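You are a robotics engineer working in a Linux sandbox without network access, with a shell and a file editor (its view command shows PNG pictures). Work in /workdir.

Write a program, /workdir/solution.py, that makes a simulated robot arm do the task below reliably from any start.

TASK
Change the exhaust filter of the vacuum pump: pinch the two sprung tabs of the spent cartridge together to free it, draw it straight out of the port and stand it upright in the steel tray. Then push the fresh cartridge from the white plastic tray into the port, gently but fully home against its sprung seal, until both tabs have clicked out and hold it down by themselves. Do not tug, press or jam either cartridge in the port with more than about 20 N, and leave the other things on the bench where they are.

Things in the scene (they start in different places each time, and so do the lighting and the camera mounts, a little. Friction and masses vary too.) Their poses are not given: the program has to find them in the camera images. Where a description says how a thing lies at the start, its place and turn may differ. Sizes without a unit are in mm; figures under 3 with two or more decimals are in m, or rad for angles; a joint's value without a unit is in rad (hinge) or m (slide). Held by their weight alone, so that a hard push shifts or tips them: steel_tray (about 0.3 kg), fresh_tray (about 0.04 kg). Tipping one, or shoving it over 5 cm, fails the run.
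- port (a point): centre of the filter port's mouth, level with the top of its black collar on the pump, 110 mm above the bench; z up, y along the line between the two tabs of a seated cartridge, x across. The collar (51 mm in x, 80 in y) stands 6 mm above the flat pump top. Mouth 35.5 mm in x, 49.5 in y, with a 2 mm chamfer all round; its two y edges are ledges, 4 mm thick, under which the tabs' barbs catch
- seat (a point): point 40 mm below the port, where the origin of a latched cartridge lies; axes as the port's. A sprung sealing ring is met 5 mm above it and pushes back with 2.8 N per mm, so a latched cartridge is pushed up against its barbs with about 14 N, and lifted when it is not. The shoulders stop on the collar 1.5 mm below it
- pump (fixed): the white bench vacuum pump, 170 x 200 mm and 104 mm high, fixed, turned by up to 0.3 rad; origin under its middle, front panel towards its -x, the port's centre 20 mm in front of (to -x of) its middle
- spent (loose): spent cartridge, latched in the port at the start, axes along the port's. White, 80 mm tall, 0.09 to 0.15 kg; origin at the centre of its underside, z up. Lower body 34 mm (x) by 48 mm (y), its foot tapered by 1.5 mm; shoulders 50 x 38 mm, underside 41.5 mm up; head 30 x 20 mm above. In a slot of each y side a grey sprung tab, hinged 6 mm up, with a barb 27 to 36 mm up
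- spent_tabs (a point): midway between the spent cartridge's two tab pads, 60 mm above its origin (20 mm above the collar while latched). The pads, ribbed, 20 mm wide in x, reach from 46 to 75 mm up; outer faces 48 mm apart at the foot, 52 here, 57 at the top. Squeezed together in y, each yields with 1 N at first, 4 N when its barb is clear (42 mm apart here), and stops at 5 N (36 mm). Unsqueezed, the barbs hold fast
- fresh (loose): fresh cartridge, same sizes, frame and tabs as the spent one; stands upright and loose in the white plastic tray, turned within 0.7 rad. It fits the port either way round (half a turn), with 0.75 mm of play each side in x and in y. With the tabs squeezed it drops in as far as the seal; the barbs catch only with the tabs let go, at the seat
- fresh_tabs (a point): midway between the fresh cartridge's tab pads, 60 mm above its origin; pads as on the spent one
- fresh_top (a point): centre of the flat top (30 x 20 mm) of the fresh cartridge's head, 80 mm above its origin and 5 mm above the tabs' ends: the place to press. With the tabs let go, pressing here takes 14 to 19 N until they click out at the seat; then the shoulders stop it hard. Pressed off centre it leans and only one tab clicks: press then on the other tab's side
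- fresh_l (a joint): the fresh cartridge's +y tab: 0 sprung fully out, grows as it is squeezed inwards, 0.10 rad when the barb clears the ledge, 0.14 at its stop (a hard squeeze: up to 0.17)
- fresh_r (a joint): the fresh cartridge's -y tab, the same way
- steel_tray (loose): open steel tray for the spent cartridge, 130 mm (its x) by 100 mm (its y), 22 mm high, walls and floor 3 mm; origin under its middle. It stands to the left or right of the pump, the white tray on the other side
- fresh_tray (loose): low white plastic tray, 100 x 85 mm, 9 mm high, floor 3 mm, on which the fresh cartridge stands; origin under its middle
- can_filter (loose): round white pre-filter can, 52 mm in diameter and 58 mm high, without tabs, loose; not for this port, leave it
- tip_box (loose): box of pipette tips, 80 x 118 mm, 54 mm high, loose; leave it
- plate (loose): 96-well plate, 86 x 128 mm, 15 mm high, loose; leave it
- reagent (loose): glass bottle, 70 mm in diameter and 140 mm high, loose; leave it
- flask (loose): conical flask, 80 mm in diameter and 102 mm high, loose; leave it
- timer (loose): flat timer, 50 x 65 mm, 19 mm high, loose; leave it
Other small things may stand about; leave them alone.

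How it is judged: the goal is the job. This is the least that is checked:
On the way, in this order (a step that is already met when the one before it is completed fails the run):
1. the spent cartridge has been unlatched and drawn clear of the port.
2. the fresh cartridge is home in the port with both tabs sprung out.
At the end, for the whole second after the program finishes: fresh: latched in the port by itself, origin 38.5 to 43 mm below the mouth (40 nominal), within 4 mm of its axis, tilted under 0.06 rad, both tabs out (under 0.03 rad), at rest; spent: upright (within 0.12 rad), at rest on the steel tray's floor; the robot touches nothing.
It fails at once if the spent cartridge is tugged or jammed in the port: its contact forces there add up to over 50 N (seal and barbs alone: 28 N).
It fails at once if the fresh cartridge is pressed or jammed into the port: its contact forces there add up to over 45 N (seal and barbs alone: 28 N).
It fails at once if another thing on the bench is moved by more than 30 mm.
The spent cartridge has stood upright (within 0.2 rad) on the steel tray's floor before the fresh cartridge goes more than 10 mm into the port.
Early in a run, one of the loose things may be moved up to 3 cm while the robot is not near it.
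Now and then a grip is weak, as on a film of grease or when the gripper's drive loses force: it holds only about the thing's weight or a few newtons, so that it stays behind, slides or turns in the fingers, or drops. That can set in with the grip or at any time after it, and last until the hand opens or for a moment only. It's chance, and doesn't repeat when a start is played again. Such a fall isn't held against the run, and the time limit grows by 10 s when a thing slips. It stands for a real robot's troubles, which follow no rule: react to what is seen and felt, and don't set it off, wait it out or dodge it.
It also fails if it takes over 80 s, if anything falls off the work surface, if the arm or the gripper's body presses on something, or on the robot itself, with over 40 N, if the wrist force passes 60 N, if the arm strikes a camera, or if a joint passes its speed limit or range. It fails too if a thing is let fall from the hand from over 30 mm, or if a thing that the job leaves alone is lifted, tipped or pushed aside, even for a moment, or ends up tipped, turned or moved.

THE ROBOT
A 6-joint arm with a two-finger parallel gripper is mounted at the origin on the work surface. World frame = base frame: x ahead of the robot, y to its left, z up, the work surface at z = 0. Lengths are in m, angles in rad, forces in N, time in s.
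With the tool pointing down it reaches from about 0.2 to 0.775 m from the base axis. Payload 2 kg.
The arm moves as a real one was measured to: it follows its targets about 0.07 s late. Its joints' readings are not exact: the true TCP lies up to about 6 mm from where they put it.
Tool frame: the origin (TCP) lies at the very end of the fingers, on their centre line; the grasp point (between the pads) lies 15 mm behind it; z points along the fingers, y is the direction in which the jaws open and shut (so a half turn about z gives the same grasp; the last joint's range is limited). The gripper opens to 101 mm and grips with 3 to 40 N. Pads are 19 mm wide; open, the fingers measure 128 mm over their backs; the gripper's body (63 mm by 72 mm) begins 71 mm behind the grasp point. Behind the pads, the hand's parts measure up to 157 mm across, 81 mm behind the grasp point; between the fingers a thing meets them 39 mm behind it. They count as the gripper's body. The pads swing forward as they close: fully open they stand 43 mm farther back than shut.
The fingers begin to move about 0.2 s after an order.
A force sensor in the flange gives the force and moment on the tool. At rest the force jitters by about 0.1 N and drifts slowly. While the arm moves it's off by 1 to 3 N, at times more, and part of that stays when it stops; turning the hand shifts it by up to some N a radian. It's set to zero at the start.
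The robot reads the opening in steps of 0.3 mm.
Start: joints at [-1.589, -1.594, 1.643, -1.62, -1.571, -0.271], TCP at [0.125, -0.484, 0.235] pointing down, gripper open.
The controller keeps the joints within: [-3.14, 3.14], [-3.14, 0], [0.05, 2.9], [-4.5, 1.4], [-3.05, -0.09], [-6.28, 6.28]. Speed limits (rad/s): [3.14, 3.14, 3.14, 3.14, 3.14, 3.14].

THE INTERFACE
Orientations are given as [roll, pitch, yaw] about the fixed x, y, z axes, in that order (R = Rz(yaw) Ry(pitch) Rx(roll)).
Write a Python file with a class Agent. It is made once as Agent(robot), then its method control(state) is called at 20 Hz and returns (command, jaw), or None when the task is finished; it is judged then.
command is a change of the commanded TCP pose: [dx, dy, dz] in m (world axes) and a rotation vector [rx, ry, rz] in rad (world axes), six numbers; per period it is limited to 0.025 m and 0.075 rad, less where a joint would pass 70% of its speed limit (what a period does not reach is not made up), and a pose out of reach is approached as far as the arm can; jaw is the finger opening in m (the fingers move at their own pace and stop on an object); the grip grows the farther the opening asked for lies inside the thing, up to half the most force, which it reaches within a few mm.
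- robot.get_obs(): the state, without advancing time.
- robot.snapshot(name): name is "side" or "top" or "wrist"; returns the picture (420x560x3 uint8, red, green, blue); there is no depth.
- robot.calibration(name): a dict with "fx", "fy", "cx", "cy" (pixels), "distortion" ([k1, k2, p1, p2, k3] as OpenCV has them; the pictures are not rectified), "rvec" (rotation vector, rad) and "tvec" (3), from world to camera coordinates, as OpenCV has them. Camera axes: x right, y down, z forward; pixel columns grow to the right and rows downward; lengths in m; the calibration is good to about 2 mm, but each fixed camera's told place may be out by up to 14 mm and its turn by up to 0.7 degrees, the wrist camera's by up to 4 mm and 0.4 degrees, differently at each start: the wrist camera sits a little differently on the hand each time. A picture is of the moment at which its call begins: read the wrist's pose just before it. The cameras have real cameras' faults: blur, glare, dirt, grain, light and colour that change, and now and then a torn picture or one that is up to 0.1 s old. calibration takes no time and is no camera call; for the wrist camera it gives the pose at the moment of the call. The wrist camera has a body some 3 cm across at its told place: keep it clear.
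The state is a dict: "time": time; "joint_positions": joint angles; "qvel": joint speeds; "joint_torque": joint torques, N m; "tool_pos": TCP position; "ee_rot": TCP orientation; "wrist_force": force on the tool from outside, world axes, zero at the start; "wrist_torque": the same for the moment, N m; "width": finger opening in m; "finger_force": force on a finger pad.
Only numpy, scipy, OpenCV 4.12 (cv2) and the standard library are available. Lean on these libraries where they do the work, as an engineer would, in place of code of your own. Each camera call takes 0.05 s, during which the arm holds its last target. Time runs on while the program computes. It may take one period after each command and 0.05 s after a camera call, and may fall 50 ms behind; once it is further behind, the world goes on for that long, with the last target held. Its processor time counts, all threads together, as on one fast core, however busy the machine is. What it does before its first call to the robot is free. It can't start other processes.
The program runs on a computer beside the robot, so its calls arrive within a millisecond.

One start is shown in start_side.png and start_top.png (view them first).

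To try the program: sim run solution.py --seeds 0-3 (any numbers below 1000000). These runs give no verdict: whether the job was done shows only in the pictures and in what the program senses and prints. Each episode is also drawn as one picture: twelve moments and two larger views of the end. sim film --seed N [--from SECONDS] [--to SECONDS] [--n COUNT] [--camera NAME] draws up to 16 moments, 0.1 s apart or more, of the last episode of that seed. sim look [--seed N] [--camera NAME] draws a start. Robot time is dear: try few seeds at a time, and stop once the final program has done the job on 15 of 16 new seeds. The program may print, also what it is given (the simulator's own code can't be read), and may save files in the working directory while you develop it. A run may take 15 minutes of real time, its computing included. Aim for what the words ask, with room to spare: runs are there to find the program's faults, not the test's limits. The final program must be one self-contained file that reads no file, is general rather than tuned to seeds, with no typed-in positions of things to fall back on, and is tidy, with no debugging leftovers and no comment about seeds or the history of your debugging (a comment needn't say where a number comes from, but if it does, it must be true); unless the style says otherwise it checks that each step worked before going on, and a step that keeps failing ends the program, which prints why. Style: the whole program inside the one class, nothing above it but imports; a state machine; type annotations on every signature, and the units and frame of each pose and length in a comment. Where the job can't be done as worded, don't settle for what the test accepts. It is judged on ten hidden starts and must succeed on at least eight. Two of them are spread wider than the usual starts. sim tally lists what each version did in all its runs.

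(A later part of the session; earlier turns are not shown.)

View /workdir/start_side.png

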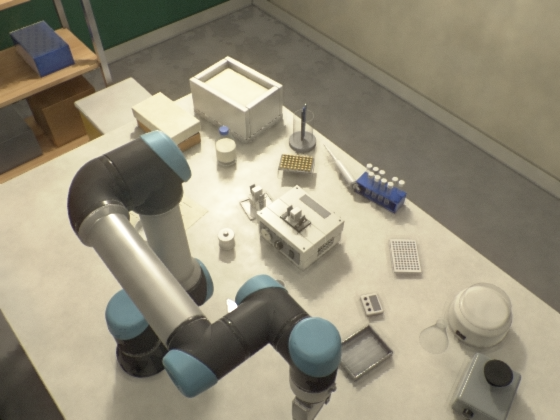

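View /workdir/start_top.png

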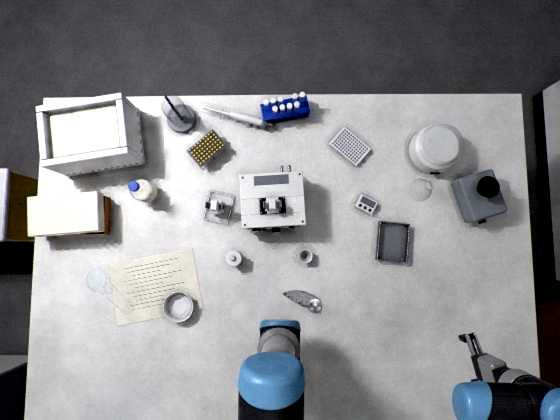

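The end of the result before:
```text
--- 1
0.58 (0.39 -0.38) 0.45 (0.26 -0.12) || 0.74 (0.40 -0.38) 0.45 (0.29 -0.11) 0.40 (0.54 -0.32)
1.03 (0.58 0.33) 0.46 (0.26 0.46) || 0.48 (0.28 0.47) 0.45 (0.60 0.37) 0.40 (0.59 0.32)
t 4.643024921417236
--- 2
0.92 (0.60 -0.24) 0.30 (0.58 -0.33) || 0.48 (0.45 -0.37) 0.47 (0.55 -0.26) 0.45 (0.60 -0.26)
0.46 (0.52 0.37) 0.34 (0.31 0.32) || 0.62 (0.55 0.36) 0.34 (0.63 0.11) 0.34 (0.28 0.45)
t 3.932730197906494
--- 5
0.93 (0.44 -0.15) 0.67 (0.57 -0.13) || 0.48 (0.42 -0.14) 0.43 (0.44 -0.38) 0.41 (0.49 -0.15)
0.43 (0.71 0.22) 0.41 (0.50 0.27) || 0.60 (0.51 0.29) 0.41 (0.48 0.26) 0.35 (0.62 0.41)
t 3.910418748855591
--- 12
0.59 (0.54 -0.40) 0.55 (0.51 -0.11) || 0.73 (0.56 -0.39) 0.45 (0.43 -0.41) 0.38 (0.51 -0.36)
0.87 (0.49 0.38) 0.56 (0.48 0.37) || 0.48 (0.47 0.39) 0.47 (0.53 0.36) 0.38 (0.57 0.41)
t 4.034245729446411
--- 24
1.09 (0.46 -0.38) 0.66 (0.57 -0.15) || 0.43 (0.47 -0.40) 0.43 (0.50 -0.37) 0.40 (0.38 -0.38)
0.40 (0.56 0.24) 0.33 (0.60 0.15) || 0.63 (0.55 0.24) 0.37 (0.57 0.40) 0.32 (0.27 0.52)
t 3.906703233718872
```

```bash
cd /workdir; sim run dev/logged.py --seeds 5,30,31,32; cat > dev/n.py <<'E'
exec(open('dev/rd.py').read())
for n in sys.argv[1:]:
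    print('##',n);notes(load(glob.glob(f'data/*{n}*')[0]))
E
python3 dev/n.py $(ls -t data | head -4)
```

```text
seed 5: ran (40.89 s, 3.69 s of it while the program computed)
  peaks (forces smoothed over 0.04 s; joint_speed as a share of its limit): {'wrist_N': 19.1, 'joint_speed': 0.7}
  printed:
    log /workdir/data/r2146954_f0c0.pkl
    Filter changed: the fresh cartridge is latched, the spent one stands in the steel tray.
seed 30: ran (40.92 s, 3.82 s of it while the program computed)
  peaks (forces smoothed over 0.04 s; joint_speed as a share of its limit): {'wrist_N': 19.0, 'joint_speed': 0.44}
  printed:
    log /workdir/data/r2146958_6f15.pkl
    Filter changed: the fresh cartridge is latched, the spent one stands in the steel tray.
seed 31: ran (11.36 s, 2.91 s of it while the program computed)
  peaks (forces smoothed over 0.04 s; joint_speed as a share of its limit): {'wrist_N': 1.74, 'joint_speed': 0.44}
  printed:
    log /workdir/data/r2146956_c2f3.pkl
    8.2 s, find_port (spent): the port is not seen; going on with 'find_port'.
    8.8 s, find_port (spent): the port is not seen; going on with 'find_port'.
    9.3 s, find_port (spent): the port is not seen; going on with 'find_port'.
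    Gave up in state 'find_port' (spent cartridge): the port is not seen.
seed 32: ran (52.01 s, 3.81 s of it while the program computed)
  peaks (forces smoothed over 0.04 s; joint_speed as a share of its limit): {'wrist_N': 21.93, 'joint_speed': 0.45}
  printed:
    log /workdir/data/r2146957_e538.pkl
    38.6 s, press (fresh): the tabs have not both clicked out; going on with 'press'.
    42.6 s, press (fresh): the tabs have not both clicked out; going on with 'press'.
    46.6 s, press (fresh): the tabs have not both clicked out; going on with 'press'.
    Gave up in state 'press' (fresh cartridge): the tabs have not both clicked out.
seed 5 drawn, picture: /workdir/pics/film_12_5.png
seed 30 drawn, picture: /workdir/pics/film_12_30.png
seed 31 drawn, picture: /workdir/pics/film_12_31.png
seed 32 drawn, picture: /workdir/pics/film_12_32.png
4 run
## r2146957_e538.pkl
2.3 survey steel 0.97 [458.5 -180.9 0.0 | 0.000 0.000 0.022] 0.75 [578.1 -146.4 0.0 | 0.000 0.000 -0.038]
4.7 survey steel 0.51 [519.2 543.4 0.0 | 0.000 0.000 0.093] 0.47 [567.1 219.3 0.0 | 0.000 0.000 -0.190]
4.7 survey white 0.54 [596.3 230.8 -0.0 | 0.000 0.000 -0.150] 0.34 [563.2 407.7 -0.0 | 0.000 0.000 0.750]
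8.0 find_port locate 4 0.77 [544.2 5.8 103.8 | -0.005 0.016 -0.095]
8.8 find_port locate 5 0.78 [543.9 5.8 104.1 | 0.002 0.019 -0.094]
8.8 find_port tabs 5 0.0288 0.0284 0.0000
13.1 lift held 6 0.39 [0.0 0.0 -48.2 | -0.000 0.016 -0.011] 0.0341 19.87
14.7 stand held 7 0.36 [-1.1 0.2 -47.9 | 0.001 0.028 -0.014] 0.0341 19.87
14.7 stand locate 7 0.62 [487.0 -166.5 -2.9 | 0.000 0.000 0.039]
18.8 check_standing locate 8 0.32 [488.1 -166.1 1.0 | 0.006 0.018 0.042]
21.5 approach locate 9 0.34 [596.5 226.3 -2.2 | 0.000 0.000 -0.176]
22.4 approach locate 10 0.29 [595.8 226.2 -4.1 | 0.000 0.000 -0.185]
26.1 lift held 11 0.35 [-1.1 -0.2 -48.3 | 0.002 0.024 0.011] 0.0345 18.78
27.8 insert held 12 0.35 [0.9 0.0 -45.7 | 0.001 0.015 -0.008] 0.0345 18.77
31.5 insert held 13 0.29 [1.4 0.9 -45.0 | 0.013 0.015 -0.000] 0.0345 18.75
38.6 press tabs 14 0.0290 0.0248 0.0572
42.6 press tabs 15 0.0288 0.0248 0.0572
46.6 press tabs 16 0.0288 0.0248 0.0572
50.6 press tabs 17 0.0288 0.0248 0.0572
## r2146954_f0c0.pkl
2.3 survey steel 0.93 [441.1 -150.9 0.0 | 0.000 0.000 -0.171] 0.67 [570.6 -128.1 0.0 | 0.000 0.000 -0.123]
4.7 survey steel 0.47 [707.7 238.3 0.0 | 0.000 0.000 0.791] 0.41 [497.2 271.0 0.0 | 0.000 0.000 0.459]
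4.7 survey white 0.61 [514.6 287.4 -0.0 | 0.000 0.000 -1.200] 0.41 [481.6 264.1 -0.0 | 0.000 0.000 -0.900]
8.2 find_port locate 4 0.78 [608.5 19.9 103.9 | -0.004 0.017 -0.113]
9.0 find_port locate 5 0.78 [608.5 20.0 104.0 | -0.003 0.017 -0.113]
9.0 find_port tabs 5 0.0288 0.0286 0.0000
13.3 lift held 6 0.45 [-0.2 -0.6 -49.5 | -0.014 0.014 -0.005] 0.0341 19.61
15.1 stand held 7 0.40 [-1.2 -0.5 -48.9 | -0.011 0.030 -0.003] 0.0341 19.61
15.1 stand locate 7 0.46 [414.0 -137.2 -3.0 | 0.000 0.000 -0.159]
19.1 check_standing locate 8 0.23 [415.8 -136.9 0.3 | -0.001 0.006 -0.161]
22.3 approach locate 9 0.38 [513.6 287.3 -3.0 | 0.000 0.000 -1.199]
23.2 approach locate 10 0.32 [513.6 286.8 -2.4 | 0.000 0.000 -1.196]
26.9 lift held 11 0.35 [-1.0 -0.2 -49.3 | -0.000 0.016 0.011] 0.0345 18.77
28.9 insert held 12 0.45 [0.3 -0.4 -48.4 | -0.008 0.007 -0.001] 0.0345 18.72
32.6 insert held 13 0.40 [0.1 -0.3 -50.1 | -0.010 0.002 -0.004] 0.0345 18.74
39.4 press tabs 14 0.0288 0.0286 0.0574
## r2146958_6f15.pkl
2.3 survey steel 0.99 [491.7 -300.6 0.0 | 0.000 0.000 0.104] 0.51 [536.7 -155.0 0.0 | 0.000 0.000 0.063]
4.7 survey steel 0.53 [433.0 198.9 0.0 | 0.000 0.000 0.128] 0.34 [571.2 374.9 0.0 | 0.000 0.000 0.860]
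4.7 survey white 0.61 [442.1 191.9 -0.0 | 0.000 0.000 -0.150] 0.34 [425.0 229.7 -0.0 | 0.000 0.000 0.450]
8.2 find_port locate 4 0.76 [551.9 -5.2 103.9 | 0.006 0.012 0.073]
9.0 find_port locate 5 0.76 [551.7 -5.5 103.9 | 0.005 0.008 0.074]
9.0 find_port tabs 5 0.0286 0.0288 0.0000
13.2 lift held 6 0.48 [-0.8 1.1 -51.6 | 0.008 0.007 -0.024] 0.0341 19.57
15.4 stand held 7 0.42 [-1.6 1.3 -51.7 | 0.008 0.015 -0.027] 0.0341 19.58
15.4 stand locate 7 0.48 [515.0 -289.7 -3.1 | 0.000 0.000 0.103]
19.8 check_standing locate 8 0.22 [517.2 -289.7 -1.1 | 0.004 0.007 0.099]
22.6 approach locate 9 0.19 [442.8 187.6 -2.7 | 0.000 0.000 0.244]
23.7 approach locate 10 0.22 [441.4 189.4 -4.3 | 0.000 0.000 0.064]
27.3 lift held 11 0.41 [-1.9 0.8 -49.1 | 0.000 0.022 -0.026] 0.0345 18.85
29.1 insert held 12 0.48 [-0.5 0.8 -48.7 | 0.000 0.007 -0.027] 0.0345 18.85
32.8 insert held 13 0.43 [-0.3 0.7 -49.5 | 0.001 0.001 -0.008] 0.0345 18.83
39.5 press tabs 14 0.0286 0.0288 0.0574
## r2146956_c2f3.pkl
2.2 survey steel 0.48 [537.9 -226.9 0.0 | 0.000 0.000 0.075] 0.46 [612.1 -181.0 0.0 | 0.000 0.000 -0.012]
4.6 survey steel 0.85 [492.2 302.3 0.0 | 0.000 0.000 0.302] 0.53 [502.7 267.1 0.0 | 0.000 0.000 0.296]
4.6 survey white 0.73 [527.2 -220.4 -0.0 | 0.000 0.000 0.450] 0.57 [487.0 -417.3 -0.0 | 0.000 0.000 -0.450]
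8.2 find_port locate 4 0.18 [613.0 -30.7 115.6 | -0.014 0.015 0.062]
8.8 find_port locate 5 0.18 [612.9 -31.0 114.5 | -0.013 0.022 0.061]
9.3 find_port locate 6 0.19 [613.1 -30.9 114.9 | -0.011 0.027 0.059]
9.8 find_port locate 7 0.20 [613.5 -30.5 115.4 | -0.018 0.031 0.058]
```

```bash
cd /workdir; python3 -c "
exec(open('dev/rd.py').read())
G=lambda n:load(glob.glob(f'data/*{n}*')[0])
L=G('c2f3');o=[view(L,i).image for i in (0,2,4)]
v=view(L,0);print(fmt(A.scan(v,A.pump_model(),(.49,0,.11),4,.14,.7)[:3]))
L=G('e538');o+=[view(L,i).image for i in (5,14)];M=G('6f15');o+=[view(M,9).image]
o=[np.clip(i*(250/np.percentile(i,99.5)),0,255).astype('uint8') for i in o];mont(o,3)
o=[]
for l,i in ((L,5),(L,14),(L,17),(L,13),(M,8),(M,9),(M,10),(M,12)):
    m,(q,P)=[(m,r) for k,m,r in l['fits'] if k==i][-1];o.append(draw(view(l,i),m,P,480))
mont(o,4,'m2.png')
trace(L,35,39,2)
L=G('f0c0');print([(round(t[1]['time'],1),t[0],t[1]['qvel']) for t in L['trace'] if abs(t[1]['qvel']).max()>1.9][::2])"
```

View /workdir/m.png

View /workdir/m2.png

```text
0.78 [636.5 -22.5 110.0 | 0.000 0.000 -0.028] 0.38 [713.1 208.8 110.0 | 0.000 0.000 0.446] 0.32 [473.3 -45.0 110.0 | 0.000 0.000 -0.017]
35.01 press z157.74 tgt [543.92   5.76 157.77] F [-0.33 -0.01  1.18] jaw 0.0 w -0.0 ff 0.0
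35.11 press z157.77 tgt [543.92   5.76 157.27] F [-0.27 -0.04  0.13] jaw 0.0 w -0.0 ff 0.0
35.21 press z157.37 tgt [543.92   5.76 156.27] F [-0.18 -0.17 -0.  ] jaw 0.0 w -0.0 ff 0.0
35.31 press z156.38 tgt [543.92   5.76 155.27] F [0.49 0.03 0.11] jaw 0.0 w -0.0 ff 0.0
35.41 press z155.37 tgt [543.92   5.76 154.27] F [ 0.3   0.42 -0.03] jaw 0.0 w -0.0 ff 0.0
35.51 press z154.38 tgt [543.92   5.76 153.27] F [0.37 0.51 0.08] jaw 0.0 w -0.0 ff 0.0
35.61 press z153.38 tgt [543.92   5.76 152.27] F [ 0.62  0.6  -0.09] jaw 0.0 w -0.0 ff 0.0
35.71 press z152.38 tgt [543.92   5.76 151.27] F [ 0.44  0.46 -0.18] jaw 0.0 w -0.0 ff 0.0
35.81 press z151.67 tgt [543.92   5.76 150.27] F [-0.45 -0.43  4.36] jaw 0.0 w 0.0 ff 2.3
35.91 press z150.78 tgt [543.92   5.76 149.27] F [-0.21 -0.7   5.94] jaw 0.0 w 0.0 ff 2.9
36.01 press z150.01 tgt [543.92   5.76 148.31] F [-0.97 -0.84  7.87] jaw 0.0 w 0.0 ff 4.1
36.11 press z149.22 tgt [543.9    5.75 147.55] F [-1.53 -1.22 10.49] jaw 0.0 w 0.0 ff 5.3
36.21 press z148.28 tgt [543.89   5.74 146.65] F [-1.09 -1.48  9.43] jaw 0.0 w 0.0 ff 4.4
36.31 press z147.58 tgt [543.85   5.7  145.96] F [-1.54 -1.52 11.44] jaw 0.0 w 0.0 ff 5.3
36.41 press z146.98 tgt [543.82   5.67 145.4 ] F [-1.61 -1.12 12.82] jaw 0.0 w 0.0 ff 5.9
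36.51 press z146.48 tgt [543.78   5.63 144.88] F [-1.49 -1.53 13.41] jaw 0.0 w 0.0 ff 6.3
36.61 press z146.06 tgt [543.74   5.6  144.47] F [-1.41 -1.32 14.65] jaw 0.0 w 0.0 ff 6.8
36.71 press z145.64 tgt [543.7    5.44 144.06] F [-1.38 -4.52 14.37] jaw 0.0 w 0.0 ff 6.6
36.81 press z145.26 tgt [543.69   5.44 143.66] F [-1.11 -1.11 14.76] jaw 0.0 w 0.0 ff 7.1
36.91 press z144.94 tgt [543.67   5.43 143.32] F [-1.52 -1.13 15.37] jaw 0.0 w 0.0 ff 7.5
37.01 press z144.66 tgt [543.65   5.41 143.03] F [-1.65 -0.55 15.92] jaw 0.0 w 0.0 ff 7.9
37.11 press z144.42 tgt [543.59   5.39 142.84] F [-2.35 -0.78 17.92] jaw 0.0 w 0.0 ff 8.9
37.21 press z144.39 tgt [543.59   5.39 142.84] F [-2.88 -0.67 19.28] jaw 0.0 w 0.0 ff 9.6
37.31 press z144.38 tgt [543.59   5.39 142.84] F [-2.58 -0.87 18.88] jaw 0.0 w 0.0 ff 9.4
37.41 press z144.40 tgt [543.53   5.37 143.14] F [-2.57 -0.76 19.3 ] jaw 0.0 w 0.0 ff 9.4
37.51 press z144.51 tgt [543.5    5.36 143.74] F [-1.44 -0.58 16.29] jaw 0.0 w 0.0 ff 8.0
37.61 press z144.99 tgt [543.5    5.36 144.34] F [-0.98 -0.43 14.75] jaw 0.0 w 0.0 ff 7.4
37.71 press z145.48 tgt [543.5    5.36 144.94] F [-0.37 -0.82 13.47] jaw 0.0 w 0.0 ff 6.7
37.81 press z145.91 tgt [543.5    5.36 145.54] F [ 0.44 -1.41  9.1 ] jaw 0.0 w 0.0 ff 4.5
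37.91 press z146.09 tgt [543.54   5.33 146.47] F [ 1.78 -2.11  3.2 ] jaw 0.0 w 0.0 ff 1.6
38.01 press z146.56 tgt [543.63   5.43 150.57] F [ 0.66 -0.   -0.84] jaw 0.0 w -0.0 ff 0.0
38.11 press z150.04 tgt [543.75   5.58 156.49] F [ 0.23  0.13 -1.1 ] jaw 0.0 w -0.0 ff 0.0
38.21 press z155.77 tgt [543.87   5.71 161.8 ] F [ 0.69  0.65 -0.78] jaw 0.0 w -0.0 ff 0.0
38.31 press z161.20 tgt [543.92   5.76 164.11] F [-0.1   0.41 -0.12] jaw 0.0 w -0.0 ff 0.0
38.41 press z163.98 tgt [543.92   5.76 164.11] F [-0.15 -0.14 -0.69] jaw 0.0 w -0.0 ff 0.0
38.51 press z164.17 tgt [543.92   5.76 164.11] F [-0.02 -0.2  -0.82] jaw 0.0 w -0.0 ff 0.0
38.76 press z164.10 tgt [543.64   2.78 164.11] F [-0.12  0.02 -0.9 ] jaw 0.0 w -0.0 ff 0.0
38.86 press z164.12 tgt [543.36  -0.21 164.11] F [-0.08 -0.07 -0.64] jaw 0.0 w -0.0 ff 0.0
38.96 press z164.11 tgt [543.36  -0.21 164.11] F [-0.49 -0.24 -0.36] jaw 0.0 w -0.0 ff 0.0
[(20.4, 'approach', array([ 1.  ,  0.18, -0.15, -0.03, -0.  ,  2.  ])), (20.4, 'approach', array([ 1.07,  0.3 , -0.26, -0.04,  0.  ,  2.16])), (20.6, 'approach', array([ 1.07,  0.42, -0.37, -0.04, -0.  ,  2.19])), (20.6, 'approach', array([ 1.01,  0.52, -0.48, -0.03,  0.  ,  2.14])), (20.8, 'approach', array([ 0.9 ,  0.57, -0.56, -0.  ,  0.  ,  1.97]))]
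```

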